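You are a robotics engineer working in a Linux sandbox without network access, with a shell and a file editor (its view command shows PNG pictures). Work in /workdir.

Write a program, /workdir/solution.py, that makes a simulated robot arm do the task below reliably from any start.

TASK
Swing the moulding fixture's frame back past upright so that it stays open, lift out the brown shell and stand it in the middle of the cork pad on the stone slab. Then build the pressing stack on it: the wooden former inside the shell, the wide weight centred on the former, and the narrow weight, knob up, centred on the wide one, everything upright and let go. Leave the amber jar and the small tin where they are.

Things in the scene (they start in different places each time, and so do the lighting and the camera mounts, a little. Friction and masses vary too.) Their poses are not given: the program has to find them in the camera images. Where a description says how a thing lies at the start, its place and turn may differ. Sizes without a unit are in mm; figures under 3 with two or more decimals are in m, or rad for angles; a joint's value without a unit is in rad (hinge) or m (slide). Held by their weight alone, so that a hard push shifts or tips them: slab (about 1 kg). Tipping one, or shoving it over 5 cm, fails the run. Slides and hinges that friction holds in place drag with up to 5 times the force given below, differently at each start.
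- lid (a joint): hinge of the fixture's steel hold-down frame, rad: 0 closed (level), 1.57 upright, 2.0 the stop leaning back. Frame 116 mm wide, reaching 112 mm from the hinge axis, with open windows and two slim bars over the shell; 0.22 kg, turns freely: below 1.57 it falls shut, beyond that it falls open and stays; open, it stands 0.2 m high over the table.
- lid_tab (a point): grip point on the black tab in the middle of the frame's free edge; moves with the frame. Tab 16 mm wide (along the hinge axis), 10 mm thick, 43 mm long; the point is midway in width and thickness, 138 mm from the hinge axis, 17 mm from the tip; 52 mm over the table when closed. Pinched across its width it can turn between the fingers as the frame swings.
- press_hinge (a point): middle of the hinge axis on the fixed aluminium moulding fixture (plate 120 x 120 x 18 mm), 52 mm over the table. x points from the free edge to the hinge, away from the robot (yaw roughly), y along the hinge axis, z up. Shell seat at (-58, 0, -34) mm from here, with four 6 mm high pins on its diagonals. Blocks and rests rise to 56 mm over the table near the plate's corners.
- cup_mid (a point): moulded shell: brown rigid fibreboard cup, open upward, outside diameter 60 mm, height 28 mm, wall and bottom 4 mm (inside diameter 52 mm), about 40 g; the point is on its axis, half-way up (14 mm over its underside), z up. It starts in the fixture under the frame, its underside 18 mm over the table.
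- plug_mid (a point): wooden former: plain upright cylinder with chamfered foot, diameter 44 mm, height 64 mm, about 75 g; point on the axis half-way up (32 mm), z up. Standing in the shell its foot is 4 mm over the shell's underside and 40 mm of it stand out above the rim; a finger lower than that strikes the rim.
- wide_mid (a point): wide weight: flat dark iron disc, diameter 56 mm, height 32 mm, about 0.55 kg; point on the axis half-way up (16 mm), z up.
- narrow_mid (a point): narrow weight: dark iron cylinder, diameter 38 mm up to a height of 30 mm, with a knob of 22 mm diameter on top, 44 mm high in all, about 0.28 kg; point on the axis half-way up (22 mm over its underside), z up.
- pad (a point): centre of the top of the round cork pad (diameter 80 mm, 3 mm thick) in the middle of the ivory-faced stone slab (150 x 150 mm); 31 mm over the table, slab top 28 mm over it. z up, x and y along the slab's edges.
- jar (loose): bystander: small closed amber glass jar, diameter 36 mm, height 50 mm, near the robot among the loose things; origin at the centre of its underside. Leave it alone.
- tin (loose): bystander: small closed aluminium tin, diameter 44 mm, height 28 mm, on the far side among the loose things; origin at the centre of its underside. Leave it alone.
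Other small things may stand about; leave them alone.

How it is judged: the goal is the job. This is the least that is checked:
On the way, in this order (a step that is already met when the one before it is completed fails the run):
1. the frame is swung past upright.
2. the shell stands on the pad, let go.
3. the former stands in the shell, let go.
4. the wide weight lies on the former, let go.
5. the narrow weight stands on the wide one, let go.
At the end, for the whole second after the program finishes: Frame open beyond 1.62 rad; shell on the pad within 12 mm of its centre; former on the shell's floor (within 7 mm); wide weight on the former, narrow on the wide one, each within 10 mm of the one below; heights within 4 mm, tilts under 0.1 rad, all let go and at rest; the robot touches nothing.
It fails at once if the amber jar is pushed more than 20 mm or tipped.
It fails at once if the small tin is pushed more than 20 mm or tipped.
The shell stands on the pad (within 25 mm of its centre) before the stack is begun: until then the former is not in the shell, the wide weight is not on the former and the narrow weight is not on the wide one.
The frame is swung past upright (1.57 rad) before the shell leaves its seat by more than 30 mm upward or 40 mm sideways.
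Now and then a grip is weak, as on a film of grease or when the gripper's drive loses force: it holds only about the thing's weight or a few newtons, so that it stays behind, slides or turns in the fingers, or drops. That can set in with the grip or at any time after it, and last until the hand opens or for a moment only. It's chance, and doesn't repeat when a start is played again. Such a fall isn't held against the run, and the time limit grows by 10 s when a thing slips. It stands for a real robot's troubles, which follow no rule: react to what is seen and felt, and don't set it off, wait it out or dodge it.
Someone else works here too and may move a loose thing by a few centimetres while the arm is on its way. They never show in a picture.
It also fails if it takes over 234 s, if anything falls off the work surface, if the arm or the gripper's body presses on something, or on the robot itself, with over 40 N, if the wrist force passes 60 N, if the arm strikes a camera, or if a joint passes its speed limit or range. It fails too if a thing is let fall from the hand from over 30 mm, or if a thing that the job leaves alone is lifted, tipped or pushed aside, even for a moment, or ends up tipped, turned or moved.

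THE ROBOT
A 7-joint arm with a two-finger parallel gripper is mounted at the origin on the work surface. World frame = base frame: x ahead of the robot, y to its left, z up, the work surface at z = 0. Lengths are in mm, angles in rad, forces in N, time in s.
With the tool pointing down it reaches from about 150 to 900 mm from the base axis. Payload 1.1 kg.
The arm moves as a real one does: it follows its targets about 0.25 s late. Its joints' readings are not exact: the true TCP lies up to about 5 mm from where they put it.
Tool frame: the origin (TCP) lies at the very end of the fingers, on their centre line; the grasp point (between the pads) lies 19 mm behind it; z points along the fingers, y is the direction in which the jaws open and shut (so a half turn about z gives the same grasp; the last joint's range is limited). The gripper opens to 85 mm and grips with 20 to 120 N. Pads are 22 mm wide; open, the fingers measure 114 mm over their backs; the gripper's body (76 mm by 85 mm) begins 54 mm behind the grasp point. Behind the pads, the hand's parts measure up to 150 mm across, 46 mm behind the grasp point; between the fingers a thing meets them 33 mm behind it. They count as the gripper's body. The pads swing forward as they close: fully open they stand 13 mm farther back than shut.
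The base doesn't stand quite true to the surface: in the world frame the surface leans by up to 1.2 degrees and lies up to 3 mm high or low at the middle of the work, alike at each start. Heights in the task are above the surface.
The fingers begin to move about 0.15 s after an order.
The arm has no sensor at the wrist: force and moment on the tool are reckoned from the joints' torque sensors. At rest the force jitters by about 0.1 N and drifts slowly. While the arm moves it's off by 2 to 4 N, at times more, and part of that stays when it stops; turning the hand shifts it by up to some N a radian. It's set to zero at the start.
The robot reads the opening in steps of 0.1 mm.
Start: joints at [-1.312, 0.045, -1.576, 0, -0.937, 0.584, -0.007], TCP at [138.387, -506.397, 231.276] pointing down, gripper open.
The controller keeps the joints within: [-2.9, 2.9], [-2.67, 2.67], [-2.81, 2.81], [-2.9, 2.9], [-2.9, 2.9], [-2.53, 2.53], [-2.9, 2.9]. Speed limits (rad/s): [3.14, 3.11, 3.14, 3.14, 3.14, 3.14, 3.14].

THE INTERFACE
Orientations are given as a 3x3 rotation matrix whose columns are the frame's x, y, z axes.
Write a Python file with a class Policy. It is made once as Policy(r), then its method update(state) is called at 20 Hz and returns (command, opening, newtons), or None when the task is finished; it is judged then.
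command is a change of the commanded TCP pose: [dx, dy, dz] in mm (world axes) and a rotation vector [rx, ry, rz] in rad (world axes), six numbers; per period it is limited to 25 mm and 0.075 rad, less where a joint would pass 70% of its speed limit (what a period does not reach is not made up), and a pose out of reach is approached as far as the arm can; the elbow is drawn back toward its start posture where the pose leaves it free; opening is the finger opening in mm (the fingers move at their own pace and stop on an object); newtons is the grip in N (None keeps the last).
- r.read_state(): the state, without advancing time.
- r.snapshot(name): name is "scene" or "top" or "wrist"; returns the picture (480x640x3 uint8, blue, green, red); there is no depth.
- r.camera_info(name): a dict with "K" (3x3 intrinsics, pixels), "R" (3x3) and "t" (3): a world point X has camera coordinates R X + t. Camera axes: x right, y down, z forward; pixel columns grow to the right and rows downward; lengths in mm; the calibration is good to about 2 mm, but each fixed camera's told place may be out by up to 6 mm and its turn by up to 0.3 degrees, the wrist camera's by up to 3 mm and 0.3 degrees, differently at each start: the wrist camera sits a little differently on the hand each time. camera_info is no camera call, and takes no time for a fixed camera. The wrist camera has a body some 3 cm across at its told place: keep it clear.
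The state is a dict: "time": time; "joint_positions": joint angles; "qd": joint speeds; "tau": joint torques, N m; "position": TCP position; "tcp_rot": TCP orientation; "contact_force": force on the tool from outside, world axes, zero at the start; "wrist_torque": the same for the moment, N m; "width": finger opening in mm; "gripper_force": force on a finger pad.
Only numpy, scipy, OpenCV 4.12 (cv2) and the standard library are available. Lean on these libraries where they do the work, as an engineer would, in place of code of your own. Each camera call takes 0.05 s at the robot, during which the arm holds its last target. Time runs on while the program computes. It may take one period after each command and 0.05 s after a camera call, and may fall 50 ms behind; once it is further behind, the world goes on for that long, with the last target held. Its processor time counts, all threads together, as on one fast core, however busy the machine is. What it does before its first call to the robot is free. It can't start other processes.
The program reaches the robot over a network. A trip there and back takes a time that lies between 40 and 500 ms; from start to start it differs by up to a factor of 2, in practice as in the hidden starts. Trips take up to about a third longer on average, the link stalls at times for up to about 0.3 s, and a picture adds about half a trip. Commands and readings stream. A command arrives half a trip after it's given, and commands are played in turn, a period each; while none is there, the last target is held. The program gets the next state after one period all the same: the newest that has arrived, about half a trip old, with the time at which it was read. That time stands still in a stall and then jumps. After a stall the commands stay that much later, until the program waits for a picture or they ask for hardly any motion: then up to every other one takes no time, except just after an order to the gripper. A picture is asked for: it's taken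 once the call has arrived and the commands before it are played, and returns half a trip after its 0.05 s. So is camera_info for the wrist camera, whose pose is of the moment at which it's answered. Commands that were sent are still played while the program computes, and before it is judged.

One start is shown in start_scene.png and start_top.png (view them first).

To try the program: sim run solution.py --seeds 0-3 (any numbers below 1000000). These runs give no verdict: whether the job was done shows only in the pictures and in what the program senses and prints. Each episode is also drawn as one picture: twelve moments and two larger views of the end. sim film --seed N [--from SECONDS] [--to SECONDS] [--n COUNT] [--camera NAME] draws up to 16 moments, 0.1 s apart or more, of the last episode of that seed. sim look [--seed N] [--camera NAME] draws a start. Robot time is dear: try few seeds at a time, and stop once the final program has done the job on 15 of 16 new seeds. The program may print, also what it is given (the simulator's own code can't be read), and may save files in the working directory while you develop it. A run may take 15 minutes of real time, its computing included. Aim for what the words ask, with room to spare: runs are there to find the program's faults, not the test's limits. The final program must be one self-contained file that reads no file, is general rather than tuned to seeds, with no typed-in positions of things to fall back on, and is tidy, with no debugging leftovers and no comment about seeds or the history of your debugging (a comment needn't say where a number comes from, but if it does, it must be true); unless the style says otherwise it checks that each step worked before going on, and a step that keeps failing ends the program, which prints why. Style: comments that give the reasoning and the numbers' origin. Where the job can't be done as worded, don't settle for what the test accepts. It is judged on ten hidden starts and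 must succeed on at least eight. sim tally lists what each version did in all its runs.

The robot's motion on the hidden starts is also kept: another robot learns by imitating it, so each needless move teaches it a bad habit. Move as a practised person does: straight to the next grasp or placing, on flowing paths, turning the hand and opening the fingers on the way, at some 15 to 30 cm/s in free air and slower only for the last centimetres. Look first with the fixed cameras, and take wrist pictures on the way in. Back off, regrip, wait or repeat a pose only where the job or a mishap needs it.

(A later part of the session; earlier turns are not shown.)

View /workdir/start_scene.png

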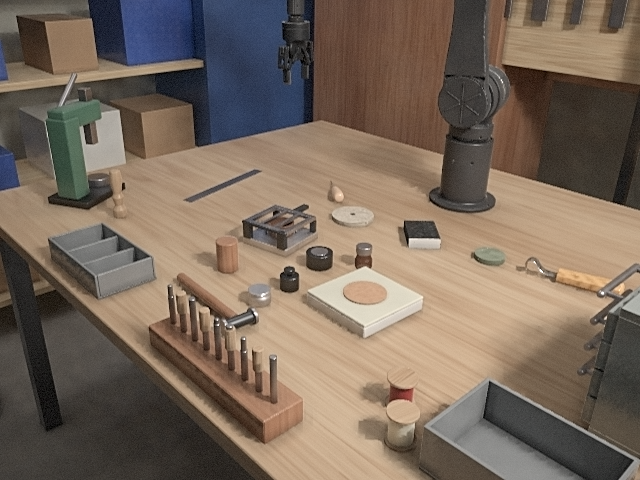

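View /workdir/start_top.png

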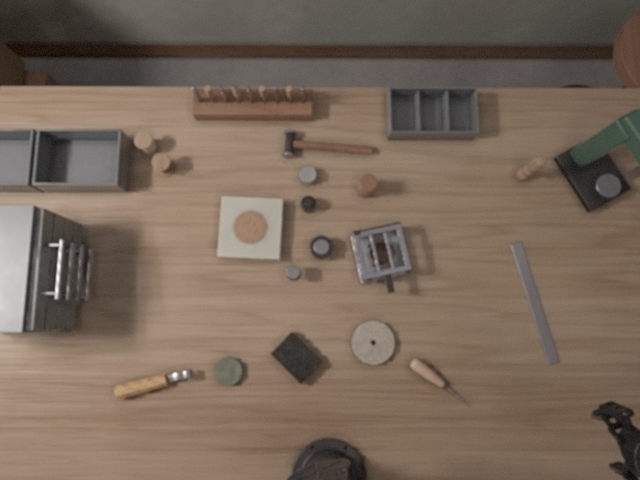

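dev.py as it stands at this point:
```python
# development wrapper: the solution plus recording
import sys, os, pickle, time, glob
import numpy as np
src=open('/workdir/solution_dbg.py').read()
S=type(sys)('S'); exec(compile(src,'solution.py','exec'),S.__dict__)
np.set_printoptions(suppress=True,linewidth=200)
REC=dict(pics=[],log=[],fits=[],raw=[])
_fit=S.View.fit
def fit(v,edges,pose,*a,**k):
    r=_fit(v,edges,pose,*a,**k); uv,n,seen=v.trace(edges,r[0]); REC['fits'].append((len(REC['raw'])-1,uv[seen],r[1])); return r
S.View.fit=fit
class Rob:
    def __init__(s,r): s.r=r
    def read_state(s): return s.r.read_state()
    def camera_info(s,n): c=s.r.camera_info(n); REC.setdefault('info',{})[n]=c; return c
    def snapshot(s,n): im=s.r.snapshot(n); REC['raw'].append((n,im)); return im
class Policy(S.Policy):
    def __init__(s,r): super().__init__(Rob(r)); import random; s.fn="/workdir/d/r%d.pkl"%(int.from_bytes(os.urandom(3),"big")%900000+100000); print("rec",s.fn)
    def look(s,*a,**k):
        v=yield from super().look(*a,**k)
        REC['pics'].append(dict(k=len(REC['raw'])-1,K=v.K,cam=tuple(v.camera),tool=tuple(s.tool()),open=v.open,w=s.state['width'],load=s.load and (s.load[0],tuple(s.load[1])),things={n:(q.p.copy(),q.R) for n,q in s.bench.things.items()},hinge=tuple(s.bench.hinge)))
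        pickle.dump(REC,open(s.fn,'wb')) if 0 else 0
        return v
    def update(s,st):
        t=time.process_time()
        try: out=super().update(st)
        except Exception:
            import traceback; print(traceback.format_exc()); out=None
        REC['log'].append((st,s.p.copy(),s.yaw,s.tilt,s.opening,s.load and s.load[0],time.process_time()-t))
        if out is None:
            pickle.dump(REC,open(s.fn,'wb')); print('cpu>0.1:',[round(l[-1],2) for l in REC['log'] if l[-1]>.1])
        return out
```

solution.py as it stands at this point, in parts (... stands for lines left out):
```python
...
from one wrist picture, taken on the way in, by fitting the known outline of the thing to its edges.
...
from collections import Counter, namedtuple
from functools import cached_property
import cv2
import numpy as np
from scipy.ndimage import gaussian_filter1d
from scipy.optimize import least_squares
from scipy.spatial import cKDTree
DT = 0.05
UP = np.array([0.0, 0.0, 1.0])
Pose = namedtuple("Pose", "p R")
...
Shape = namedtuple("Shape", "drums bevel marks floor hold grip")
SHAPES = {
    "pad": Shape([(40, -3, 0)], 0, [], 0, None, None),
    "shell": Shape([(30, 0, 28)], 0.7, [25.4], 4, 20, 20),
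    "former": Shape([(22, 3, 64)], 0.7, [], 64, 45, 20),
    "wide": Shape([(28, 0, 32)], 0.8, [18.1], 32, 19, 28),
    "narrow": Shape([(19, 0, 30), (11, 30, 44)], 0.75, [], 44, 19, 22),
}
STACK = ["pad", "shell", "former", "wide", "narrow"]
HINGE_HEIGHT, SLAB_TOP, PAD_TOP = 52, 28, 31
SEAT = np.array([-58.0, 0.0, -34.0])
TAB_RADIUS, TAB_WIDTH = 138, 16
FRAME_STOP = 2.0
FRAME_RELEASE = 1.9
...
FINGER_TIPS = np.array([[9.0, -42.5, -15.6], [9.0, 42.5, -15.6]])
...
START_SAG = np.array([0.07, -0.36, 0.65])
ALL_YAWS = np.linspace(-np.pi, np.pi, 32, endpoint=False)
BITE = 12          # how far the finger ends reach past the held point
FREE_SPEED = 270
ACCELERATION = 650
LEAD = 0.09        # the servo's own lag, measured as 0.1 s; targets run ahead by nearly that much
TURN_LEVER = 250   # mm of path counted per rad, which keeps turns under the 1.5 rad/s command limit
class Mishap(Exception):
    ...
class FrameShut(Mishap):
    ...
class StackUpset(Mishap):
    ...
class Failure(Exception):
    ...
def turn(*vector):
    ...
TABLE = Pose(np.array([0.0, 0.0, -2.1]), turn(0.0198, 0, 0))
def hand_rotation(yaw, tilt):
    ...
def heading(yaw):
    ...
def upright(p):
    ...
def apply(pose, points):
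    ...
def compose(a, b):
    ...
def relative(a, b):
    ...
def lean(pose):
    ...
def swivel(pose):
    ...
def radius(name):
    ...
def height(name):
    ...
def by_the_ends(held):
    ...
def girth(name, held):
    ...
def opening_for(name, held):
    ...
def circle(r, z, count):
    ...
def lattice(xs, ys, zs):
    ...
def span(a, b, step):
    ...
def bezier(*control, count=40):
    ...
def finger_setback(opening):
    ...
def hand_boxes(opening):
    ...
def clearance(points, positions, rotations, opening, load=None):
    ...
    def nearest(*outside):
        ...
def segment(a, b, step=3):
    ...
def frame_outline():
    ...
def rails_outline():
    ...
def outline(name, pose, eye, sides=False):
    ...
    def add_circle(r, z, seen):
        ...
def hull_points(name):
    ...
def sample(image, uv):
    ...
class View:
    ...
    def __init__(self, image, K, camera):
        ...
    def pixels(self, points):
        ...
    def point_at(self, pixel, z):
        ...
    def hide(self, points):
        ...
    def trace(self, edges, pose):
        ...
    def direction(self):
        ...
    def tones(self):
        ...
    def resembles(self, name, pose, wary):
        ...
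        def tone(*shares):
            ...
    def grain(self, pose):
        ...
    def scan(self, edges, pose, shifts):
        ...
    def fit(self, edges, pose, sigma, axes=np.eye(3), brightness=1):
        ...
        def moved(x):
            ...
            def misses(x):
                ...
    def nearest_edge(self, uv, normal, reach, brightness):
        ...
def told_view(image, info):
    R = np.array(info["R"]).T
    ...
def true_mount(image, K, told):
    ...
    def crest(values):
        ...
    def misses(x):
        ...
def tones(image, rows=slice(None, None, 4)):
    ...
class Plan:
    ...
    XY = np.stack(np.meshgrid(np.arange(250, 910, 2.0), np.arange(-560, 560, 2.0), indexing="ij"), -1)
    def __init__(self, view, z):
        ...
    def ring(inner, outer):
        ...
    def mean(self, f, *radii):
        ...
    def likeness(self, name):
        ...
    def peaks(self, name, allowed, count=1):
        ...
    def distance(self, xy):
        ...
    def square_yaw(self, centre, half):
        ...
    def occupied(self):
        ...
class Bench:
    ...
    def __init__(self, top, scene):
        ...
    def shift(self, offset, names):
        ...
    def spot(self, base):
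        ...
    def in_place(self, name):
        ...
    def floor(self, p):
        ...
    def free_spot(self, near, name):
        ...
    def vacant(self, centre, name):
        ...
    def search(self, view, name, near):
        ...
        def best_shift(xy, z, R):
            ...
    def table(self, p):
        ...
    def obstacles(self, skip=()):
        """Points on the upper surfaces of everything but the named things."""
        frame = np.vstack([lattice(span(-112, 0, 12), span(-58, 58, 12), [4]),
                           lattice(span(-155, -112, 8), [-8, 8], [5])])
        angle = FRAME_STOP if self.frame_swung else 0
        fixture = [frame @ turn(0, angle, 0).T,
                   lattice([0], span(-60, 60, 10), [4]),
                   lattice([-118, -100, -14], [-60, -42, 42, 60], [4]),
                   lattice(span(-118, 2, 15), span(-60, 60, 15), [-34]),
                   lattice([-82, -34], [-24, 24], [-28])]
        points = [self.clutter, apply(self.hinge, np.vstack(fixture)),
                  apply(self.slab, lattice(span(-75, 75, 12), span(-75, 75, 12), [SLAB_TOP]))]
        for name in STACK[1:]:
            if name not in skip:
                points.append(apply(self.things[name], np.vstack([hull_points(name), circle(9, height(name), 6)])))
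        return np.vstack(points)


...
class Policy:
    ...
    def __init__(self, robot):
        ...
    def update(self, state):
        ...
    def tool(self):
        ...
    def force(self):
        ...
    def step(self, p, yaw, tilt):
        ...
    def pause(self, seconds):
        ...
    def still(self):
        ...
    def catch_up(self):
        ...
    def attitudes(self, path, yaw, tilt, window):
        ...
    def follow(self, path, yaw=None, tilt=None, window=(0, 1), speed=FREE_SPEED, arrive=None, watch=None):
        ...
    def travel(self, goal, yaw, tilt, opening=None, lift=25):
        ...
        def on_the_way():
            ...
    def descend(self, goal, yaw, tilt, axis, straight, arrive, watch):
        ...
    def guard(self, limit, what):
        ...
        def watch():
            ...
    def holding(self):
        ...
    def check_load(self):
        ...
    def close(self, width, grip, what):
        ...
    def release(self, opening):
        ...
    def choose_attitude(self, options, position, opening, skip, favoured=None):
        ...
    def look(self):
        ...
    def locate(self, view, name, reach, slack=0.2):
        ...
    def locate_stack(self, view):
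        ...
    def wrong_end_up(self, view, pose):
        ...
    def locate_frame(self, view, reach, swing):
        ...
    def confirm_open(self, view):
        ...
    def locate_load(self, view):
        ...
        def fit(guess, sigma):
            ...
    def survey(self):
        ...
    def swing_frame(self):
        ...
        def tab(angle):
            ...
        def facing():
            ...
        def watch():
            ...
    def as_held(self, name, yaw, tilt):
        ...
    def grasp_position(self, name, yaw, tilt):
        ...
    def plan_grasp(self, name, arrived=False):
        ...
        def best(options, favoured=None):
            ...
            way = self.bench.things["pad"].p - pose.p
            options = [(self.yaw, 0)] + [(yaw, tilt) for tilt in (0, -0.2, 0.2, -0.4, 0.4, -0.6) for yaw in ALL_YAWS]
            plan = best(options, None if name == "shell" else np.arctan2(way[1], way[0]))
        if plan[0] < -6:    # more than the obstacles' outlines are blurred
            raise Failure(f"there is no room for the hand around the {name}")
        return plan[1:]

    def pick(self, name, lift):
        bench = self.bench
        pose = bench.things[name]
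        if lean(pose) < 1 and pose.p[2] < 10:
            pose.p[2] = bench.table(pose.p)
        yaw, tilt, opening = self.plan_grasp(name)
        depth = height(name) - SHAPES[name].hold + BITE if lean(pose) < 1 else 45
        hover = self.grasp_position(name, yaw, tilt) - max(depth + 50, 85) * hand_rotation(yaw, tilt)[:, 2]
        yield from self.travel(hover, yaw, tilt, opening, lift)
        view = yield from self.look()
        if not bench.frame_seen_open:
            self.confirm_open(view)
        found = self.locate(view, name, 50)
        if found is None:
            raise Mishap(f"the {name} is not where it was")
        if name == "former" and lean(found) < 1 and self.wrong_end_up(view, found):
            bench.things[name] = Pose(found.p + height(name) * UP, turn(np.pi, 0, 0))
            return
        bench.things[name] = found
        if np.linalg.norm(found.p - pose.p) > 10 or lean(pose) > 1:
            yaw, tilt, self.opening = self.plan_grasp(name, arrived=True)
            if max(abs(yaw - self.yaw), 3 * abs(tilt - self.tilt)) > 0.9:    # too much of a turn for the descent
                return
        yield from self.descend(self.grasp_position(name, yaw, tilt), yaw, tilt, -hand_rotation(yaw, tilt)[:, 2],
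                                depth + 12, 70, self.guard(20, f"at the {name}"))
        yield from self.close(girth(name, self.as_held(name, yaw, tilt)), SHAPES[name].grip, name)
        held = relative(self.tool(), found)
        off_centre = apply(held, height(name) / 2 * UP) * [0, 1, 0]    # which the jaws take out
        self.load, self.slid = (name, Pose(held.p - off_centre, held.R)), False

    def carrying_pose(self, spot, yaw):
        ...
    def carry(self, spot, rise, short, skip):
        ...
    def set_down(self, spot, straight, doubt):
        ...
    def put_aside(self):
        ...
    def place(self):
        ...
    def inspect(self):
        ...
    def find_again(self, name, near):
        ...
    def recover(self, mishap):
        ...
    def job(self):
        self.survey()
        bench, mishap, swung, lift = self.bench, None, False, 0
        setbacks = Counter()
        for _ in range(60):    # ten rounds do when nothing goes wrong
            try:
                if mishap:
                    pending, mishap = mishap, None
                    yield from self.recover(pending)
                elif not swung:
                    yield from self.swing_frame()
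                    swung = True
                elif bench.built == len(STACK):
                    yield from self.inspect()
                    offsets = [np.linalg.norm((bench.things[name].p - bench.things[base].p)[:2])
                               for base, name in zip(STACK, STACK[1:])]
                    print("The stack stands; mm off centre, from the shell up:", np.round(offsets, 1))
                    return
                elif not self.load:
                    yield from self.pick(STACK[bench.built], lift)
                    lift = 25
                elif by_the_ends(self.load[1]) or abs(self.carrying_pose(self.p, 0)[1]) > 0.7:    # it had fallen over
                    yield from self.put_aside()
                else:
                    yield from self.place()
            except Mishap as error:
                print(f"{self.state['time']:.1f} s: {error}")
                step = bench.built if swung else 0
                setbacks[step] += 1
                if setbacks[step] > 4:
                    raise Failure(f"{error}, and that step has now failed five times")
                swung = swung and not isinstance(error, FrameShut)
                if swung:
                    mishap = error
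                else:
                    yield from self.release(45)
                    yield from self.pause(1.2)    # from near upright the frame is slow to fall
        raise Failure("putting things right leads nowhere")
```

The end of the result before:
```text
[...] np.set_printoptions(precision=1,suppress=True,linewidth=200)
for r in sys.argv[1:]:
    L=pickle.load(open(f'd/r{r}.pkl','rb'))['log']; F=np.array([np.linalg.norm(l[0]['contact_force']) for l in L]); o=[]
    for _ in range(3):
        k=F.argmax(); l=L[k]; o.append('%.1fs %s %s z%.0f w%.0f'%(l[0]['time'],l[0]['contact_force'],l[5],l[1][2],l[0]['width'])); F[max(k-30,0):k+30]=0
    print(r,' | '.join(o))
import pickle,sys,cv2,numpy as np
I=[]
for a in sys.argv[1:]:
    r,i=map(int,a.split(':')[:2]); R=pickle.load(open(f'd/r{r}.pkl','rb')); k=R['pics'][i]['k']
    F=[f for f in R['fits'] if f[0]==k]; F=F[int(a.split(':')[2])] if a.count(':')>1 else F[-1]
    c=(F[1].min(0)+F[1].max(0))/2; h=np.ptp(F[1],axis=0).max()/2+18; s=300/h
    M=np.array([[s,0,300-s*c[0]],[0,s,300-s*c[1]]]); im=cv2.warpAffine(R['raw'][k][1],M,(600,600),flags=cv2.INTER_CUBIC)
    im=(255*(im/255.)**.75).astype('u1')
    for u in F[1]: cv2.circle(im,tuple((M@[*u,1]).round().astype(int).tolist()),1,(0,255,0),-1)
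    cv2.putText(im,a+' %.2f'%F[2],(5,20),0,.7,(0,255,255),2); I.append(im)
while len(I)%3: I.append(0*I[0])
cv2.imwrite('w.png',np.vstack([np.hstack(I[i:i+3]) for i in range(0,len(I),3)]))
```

```bash
cd /workdir && sim film --seed 102 --from 8.6 --to 10.17 --n 16 --camera wrist; sim film --seed 106 --from 7.8 --to 9.34 --n 16 --camera scene; sim film --seed 107 --from 26.5 --to 31 --n 16 --camera scene; ls -t pics | head -4
```

```text
picture: /workdir/pics/part_2_102.png
picture: /workdir/pics/part_3_106.png
picture: /workdir/pics/part_4_107.png
part_4_107.png
part_3_106.png
part_2_102.png
film_57_107.png
```

View /workdir/pics/part_2_102.png

View /workdir/pics/part_3_106.png

View /workdir/pics/film_57_107.png

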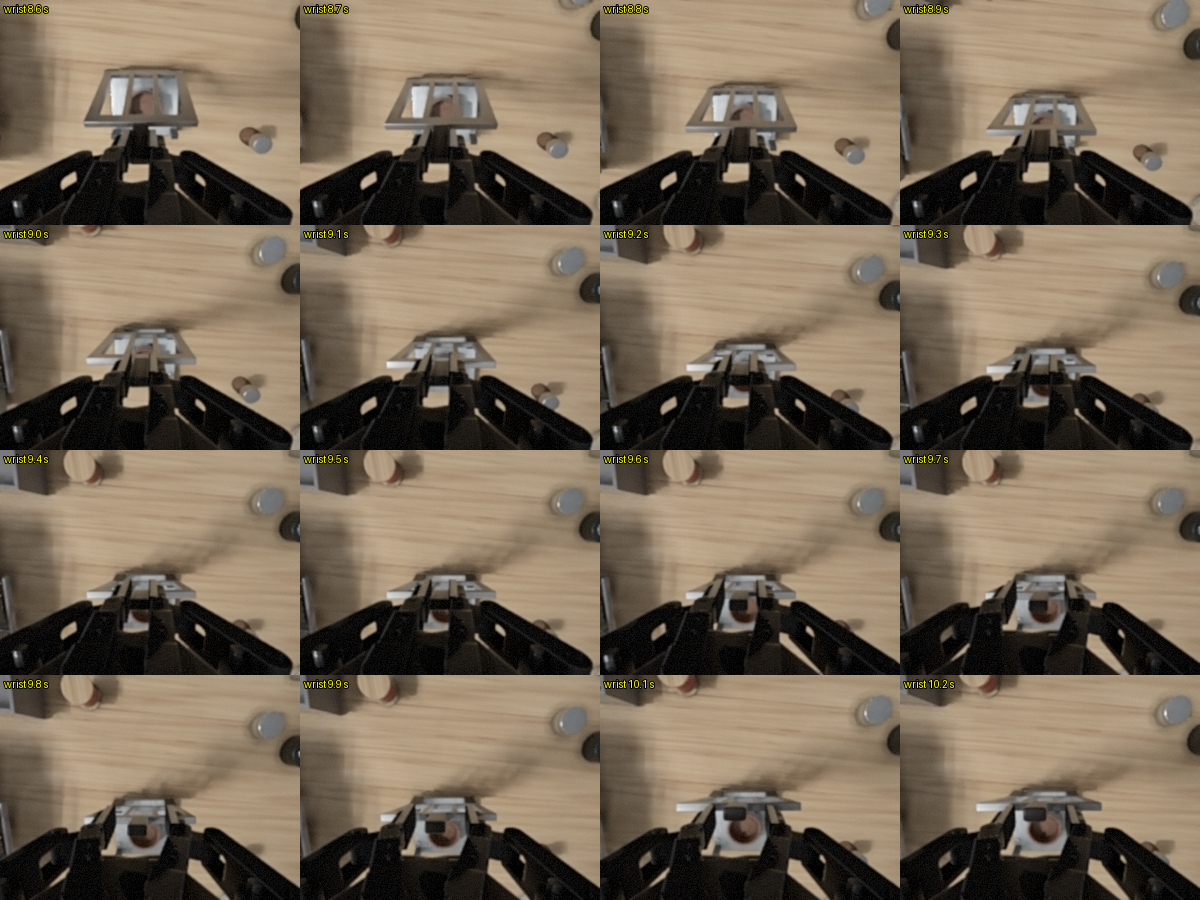

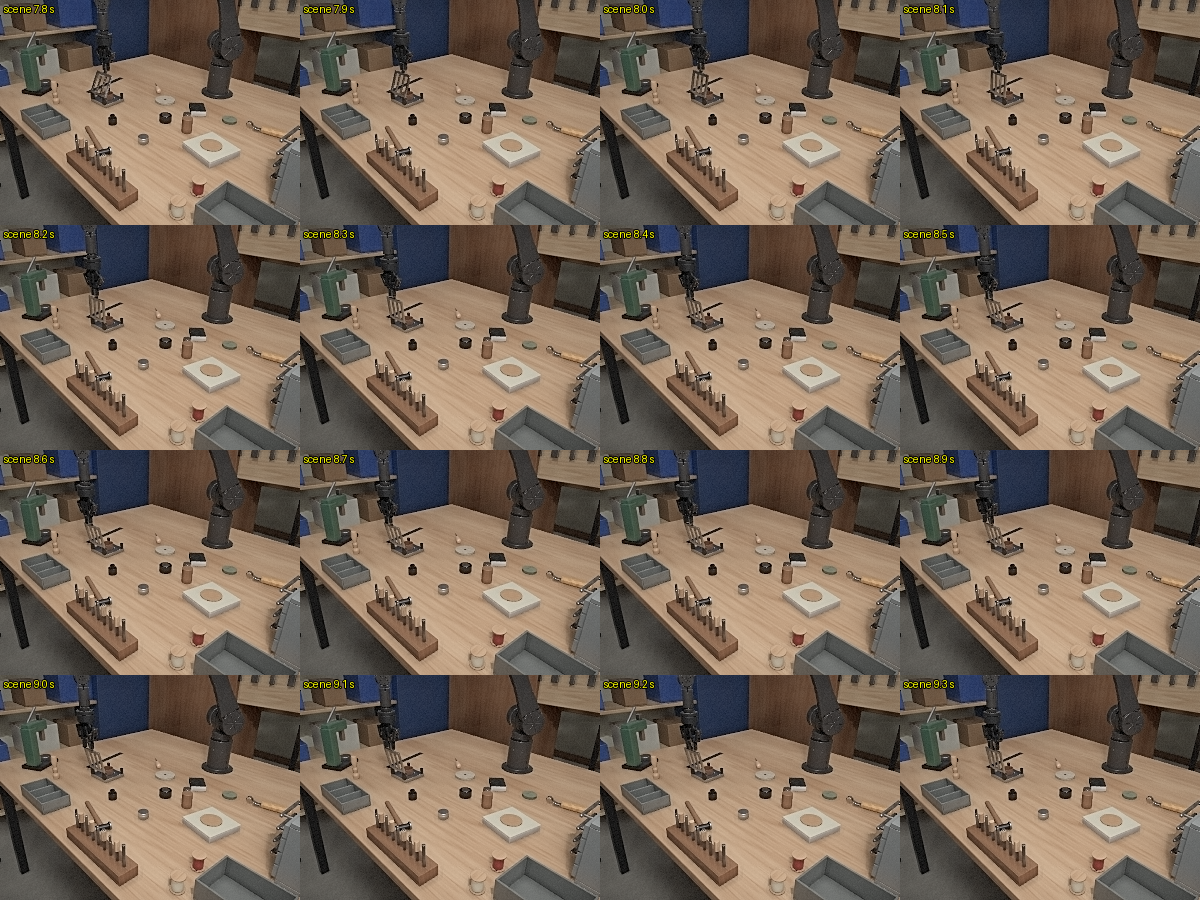

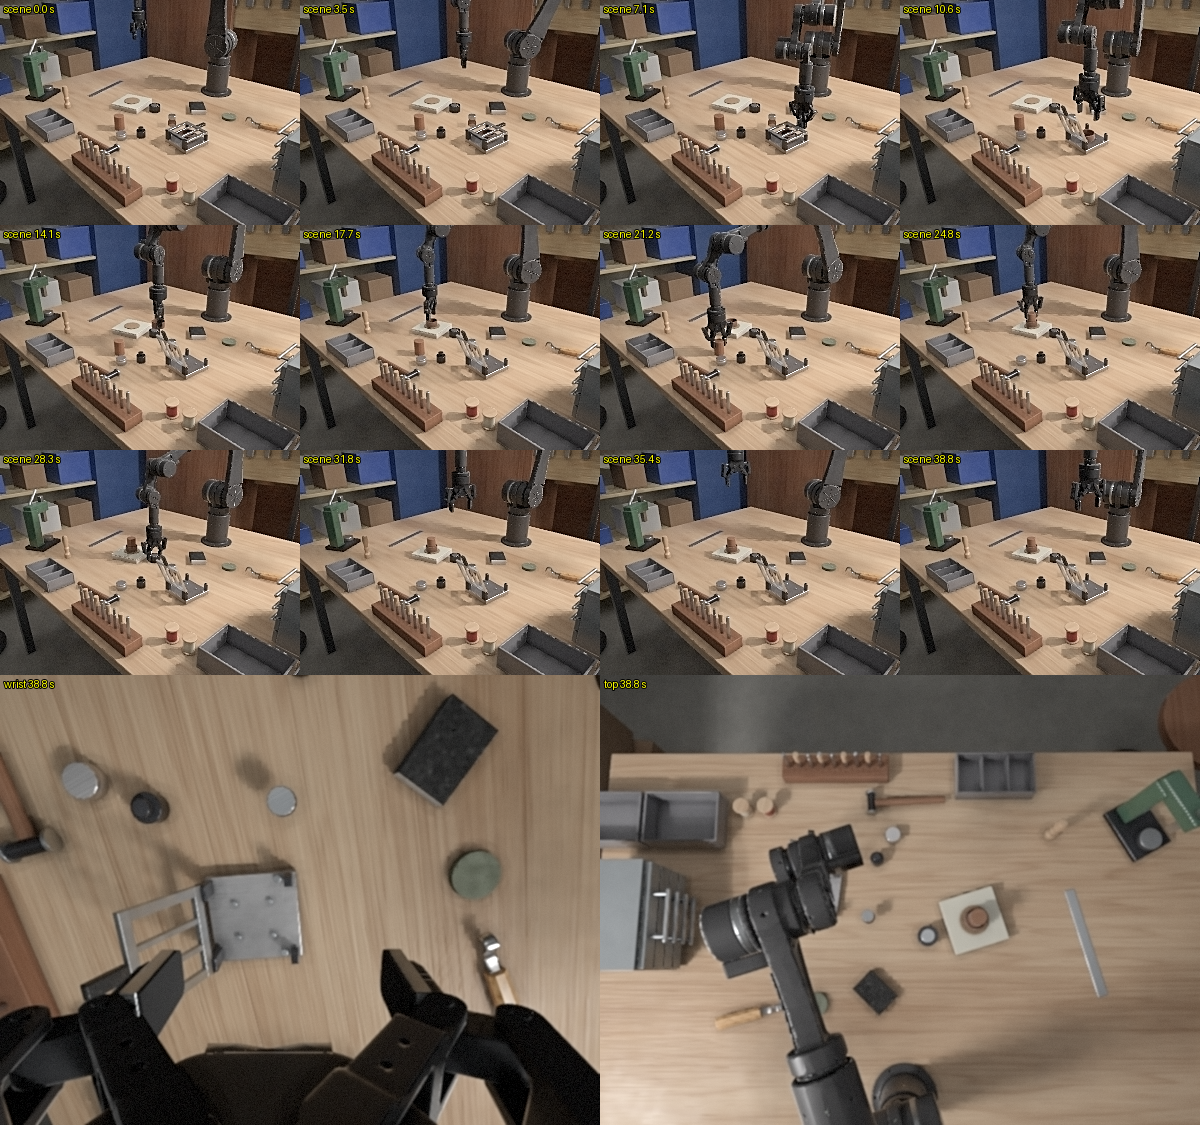

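```bash
cd /workdir && cat > p1.py <<'E'
for f in ('solution.py','solution_dbg.py'):
    s=open(f).read()
    def rep(a,b):
        global s
        assert s.count(a)==1,(f,a); s=s.replace(a,b)
    rep('''        angle = FRAME_STOP if self.frame_swung else 0
        fixture = [frame @ turn(0, angle, 0).T,
''','''        # Just after it is let go the frame is still on its way to the stop.
        angles = [FRAME_STOP] + [FRAME_RELEASE] * (not self.frame_seen_open) if self.frame_swung else [0]
        fixture = [*(frame @ turn(0, angle, 0).T for angle in angles),
''')
    rep("def pick(self, name, lift):","def pick(self, name):")
    rep("yield from self.travel(hover, yaw, tilt, opening, lift)","yield from self.travel(hover, yaw, tilt, opening, lift=25 if bench.frame_seen_open else 8)")
    rep("bench, mishap, swung, lift = self.bench, None, False, 0","bench, mishap, swung = self.bench, None, False")
    rep('''self.pick(STACK[bench.built], lift)
                    lift = 25
''','''self.pick(STACK[bench.built])
''')
    open(f,'w').write(s)
E
python3 p1.py; cat drop.py; echo "{'wide':0}" > plan.txt; sim run dev.py --seeds 100 2>&1 | tail -40;  sim run drop.py --seeds 107 2>&1 | tail -70
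```

```text
# development only: lets go on purpose, to exercise the recovery
exec(open('/workdir/dev.py').read())
_P=Policy
PLAN=eval(open('/workdir/plan.txt').read())
class Policy(_P):
    n=None; k=0; todo=None
    def update(s,st):
        out=super().update(st)
        if out is None: return None
        if s.todo is None: s.todo=dict(PLAN)
        name=s.load[0] if s.load else ('tab' if s.opening==0 and st['width']<17 and st['gripper_force']>5 else None)
        s.k=s.k+1 if name==s.n else 0; s.n=name
        if name in s.todo and s.k>=s.todo[name]:
            if s.k>=s.todo[name]+6: print('INJECTED',name,st['time']); del s.todo[name]
            return out[0],(22 if name=='tab' else 2*S.radius(name)+5),out[2]
        return out
    DBG closed 55.144 29.16842132806778 [-1.3  1.1 17.3]
    DBG attitude -0.39 0.0 gap inf
    DBG travel spare 16.7 apex 146.0
    51.9 s: the wide slipped out of the fingers
    DBG travel spare 31.1 apex 177.0
    DBG look 54.13 [ 0.   -0.73  0.02]
    DBG search wide 1.57 [ 510. -159.    1.] [-0. -0.  1.]
    DBG search wide 1.57 [ 510. -159.    1.] [-0. -0.  1.]
    DBG attitude -0.39 0.0 gap 53.2
    DBG travel spare 48.4 apex 207.0
    DBG look 56.42 [ 0.23 -0.12  0.9 ]
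    DBG locate wide [ 509.2 -158.5    0.3] moved [-0.4  0.7 -0.1] 0.8 0.66 True
    DBG closed 55.144 29.707265496253967 [-0.4  1.3 14.5]
    DBG attitude -0.39 0.0 gap inf
    DBG travel spare 16.8 apex 146.0
    DBG load wide [-0.6 -0.2 -0.3] 0.79
    DBG look 60.16 [-0.    0.7   0.17]
    DBG stack shift [-2.  0.  0.] 1.87
    DBG locate former [ 581.3 -341.    35.7] moved [-2.4  1.4  0.1] 0.41 0.54 True
    DBG touched wide True 3.7 [ 0.24 -0.25 -0.9 ]
    DBG attitude -0.39 0.0 gap 33.9
    DBG travel spare 2.4 apex 148.0
    DBG look 65.18 [ 0.11 -0.51  0.19]
    DBG locate narrow [469.4 -11.2   0.5] moved [-3.5 -1.1  0.1] 0.63 0.49 True
    DBG closed 37.177 23.061051070690155 [-1.6  2.2 13.1]
    DBG attitude -0.39 0.0 gap inf
    DBG travel spare 10.6 apex 181.0
    DBG load narrow [ 1.7 -0.1  0.6] 0.69
    DBG look 69.54 [0.03 0.55 0.26]
    DBG stack shift [ 2. -2.  0.] 2.3
    DBG locate wide [ 583.9 -344.1   99.6] moved [ 1.4 -2.4 -0. ] 0.97 0.7 True
    DBG touched narrow True 3.8 [ 0.32 -0.51 -0.14]
    DBG look 73.19 [-0.21  0.08 -0.56]
    DBG bare 0.5535714285714286
    DBG stack shift [0. 0. 0.] 1.77
    DBG locate narrow [ 584.4 -344.   131.6] moved [ 1.2 -1.1 -0. ] 0.68 0.37 True
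    The stack stands; mm off centre, from the shell up: [0.8 2.2 1.4 0.8]
    cpu>0.1: [0.34, 0.11, 0.71, 0.32, 0.11]
seed 100 drawn, picture: /workdir/pics/film_58_100.png
1 run
seed 107: ran (39.2 s, 0.49 s of it while the program computed)
  peaks (forces smoothed over 0.04 s; joint_speed as a share of its limit): {'wrist_N': 19.26, 'joint_speed': 0.29}
  printed:
    rec /workdir/d/r197594.pkl
    DBG mount [-0.62  0.31 -1.04] [-0.   -0.46  0.    0.46] [181.92 298.76 403.56 297.83]
    DBG travel spare 40.7 apex 243.0
    DBG look 5.63 [-0.33 -0.9   0.34]
    DBG frame [598.1 231.8  52.4] [8.5 7.9 0.4] 0.98
    DBG closed 15.481 24.171828031539917 [-2.2 -3.5 15. ]
    DBG attitude -0.2 0.2 gap 14.2
    DBG travel spare 1.9 apex 192.0
    DBG look 11.16 [ 0.43 -0.15  0.31]
    DBG locate shell [538.7 239.   18.3] moved [-2.   0.5  0.2] 0.79 0.74 True
    DBG closed 58.534 19.644046268658713 [-2.1 -0.1 14. ]
    DBG attitude -0.98 0.2 gap inf
    DBG travel spare 0.9 apex 102.0
    DBG load shell [ 0.8 -0.1 -0.5] 0.74
    DBG look 15.68 [0.23 0.33 0.34]
    DBG stack shift [-6. -4.  0.] 1.44
    DBG locate pad [ 463.2 -190.8   31.6] moved [0.4 0.7 0.2] 1.0 0.72 True
    DBG touched shell False 10.1 [1.22 0.59 0.59]
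    DBG attitude -1.77 0.0 gap 49.1
    DBG travel spare 3.0 apex 118.0
    DBG look 19.71 [-0.31 -0.43  0.38]
    DBG locate former [657.4 -44.    0.5] moved [-7.3 -0.6  0. ] 0.75 0.59 True
    DBG closed 43.392 21.265629529953003 [-0.5  0.   7.1]
    DBG attitude -1.77 0.0 gap inf
    DBG travel spare 20.0 apex 134.0
    DBG load former [ 0.8  0.1 -0.1] 0.89
    DBG look 23.34 [ 0.33  0.41 -0.09]
    DBG stack shift [2. 0. 0.] 1.72
    DBG locate shell [ 464.9 -191.    31.8] moved [ 1.7 -0.2  0.2] 0.64 0.56 True
    DBG touched former False 16.4 [-0.09 -0.41  0.87]
    DBG attitude -1.77 0.0 gap 23.7
    DBG travel spare 1.8 apex 111.0
    DBG look 26.83 [-0.62 -0.37  0.09]
    DBG locate wide [425.  -64.8   0.6] moved [-5.8 -3.3  0.1] 0.87 0.74 True
    DBG closed 55.144 30.23890256881714 [-0.5 -0.  15.9]
    DBG attitude -1.77 0.0 gap inf
    DBG travel spare 5.3 apex 146.0
    INJECTED wide 28.625
    29.1 s: the wide slipped out of the fingers
    DBG travel spare 39.4 apex 190.0
    DBG look 31.16 [-0.62 -1.18  0.26]
    DBG travel spare inf apex 301.0
    DBG look 32.86 [-0.07  0.02 -0.23]
    DBG travel spare inf apex 342.0
    DBG look 34.98 [0.21 0.67 0.5 ]
    DBG travel spare inf apex 342.0
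    DBG look 37.77 [-0.08 -0.79  0.27]
    Stopped: the wide cannot be found
    cpu>0.1: [0.3, 0.14, 0.11]
seed 107 drawn, picture: /workdir/pics/film_59_107.png
1 run
```

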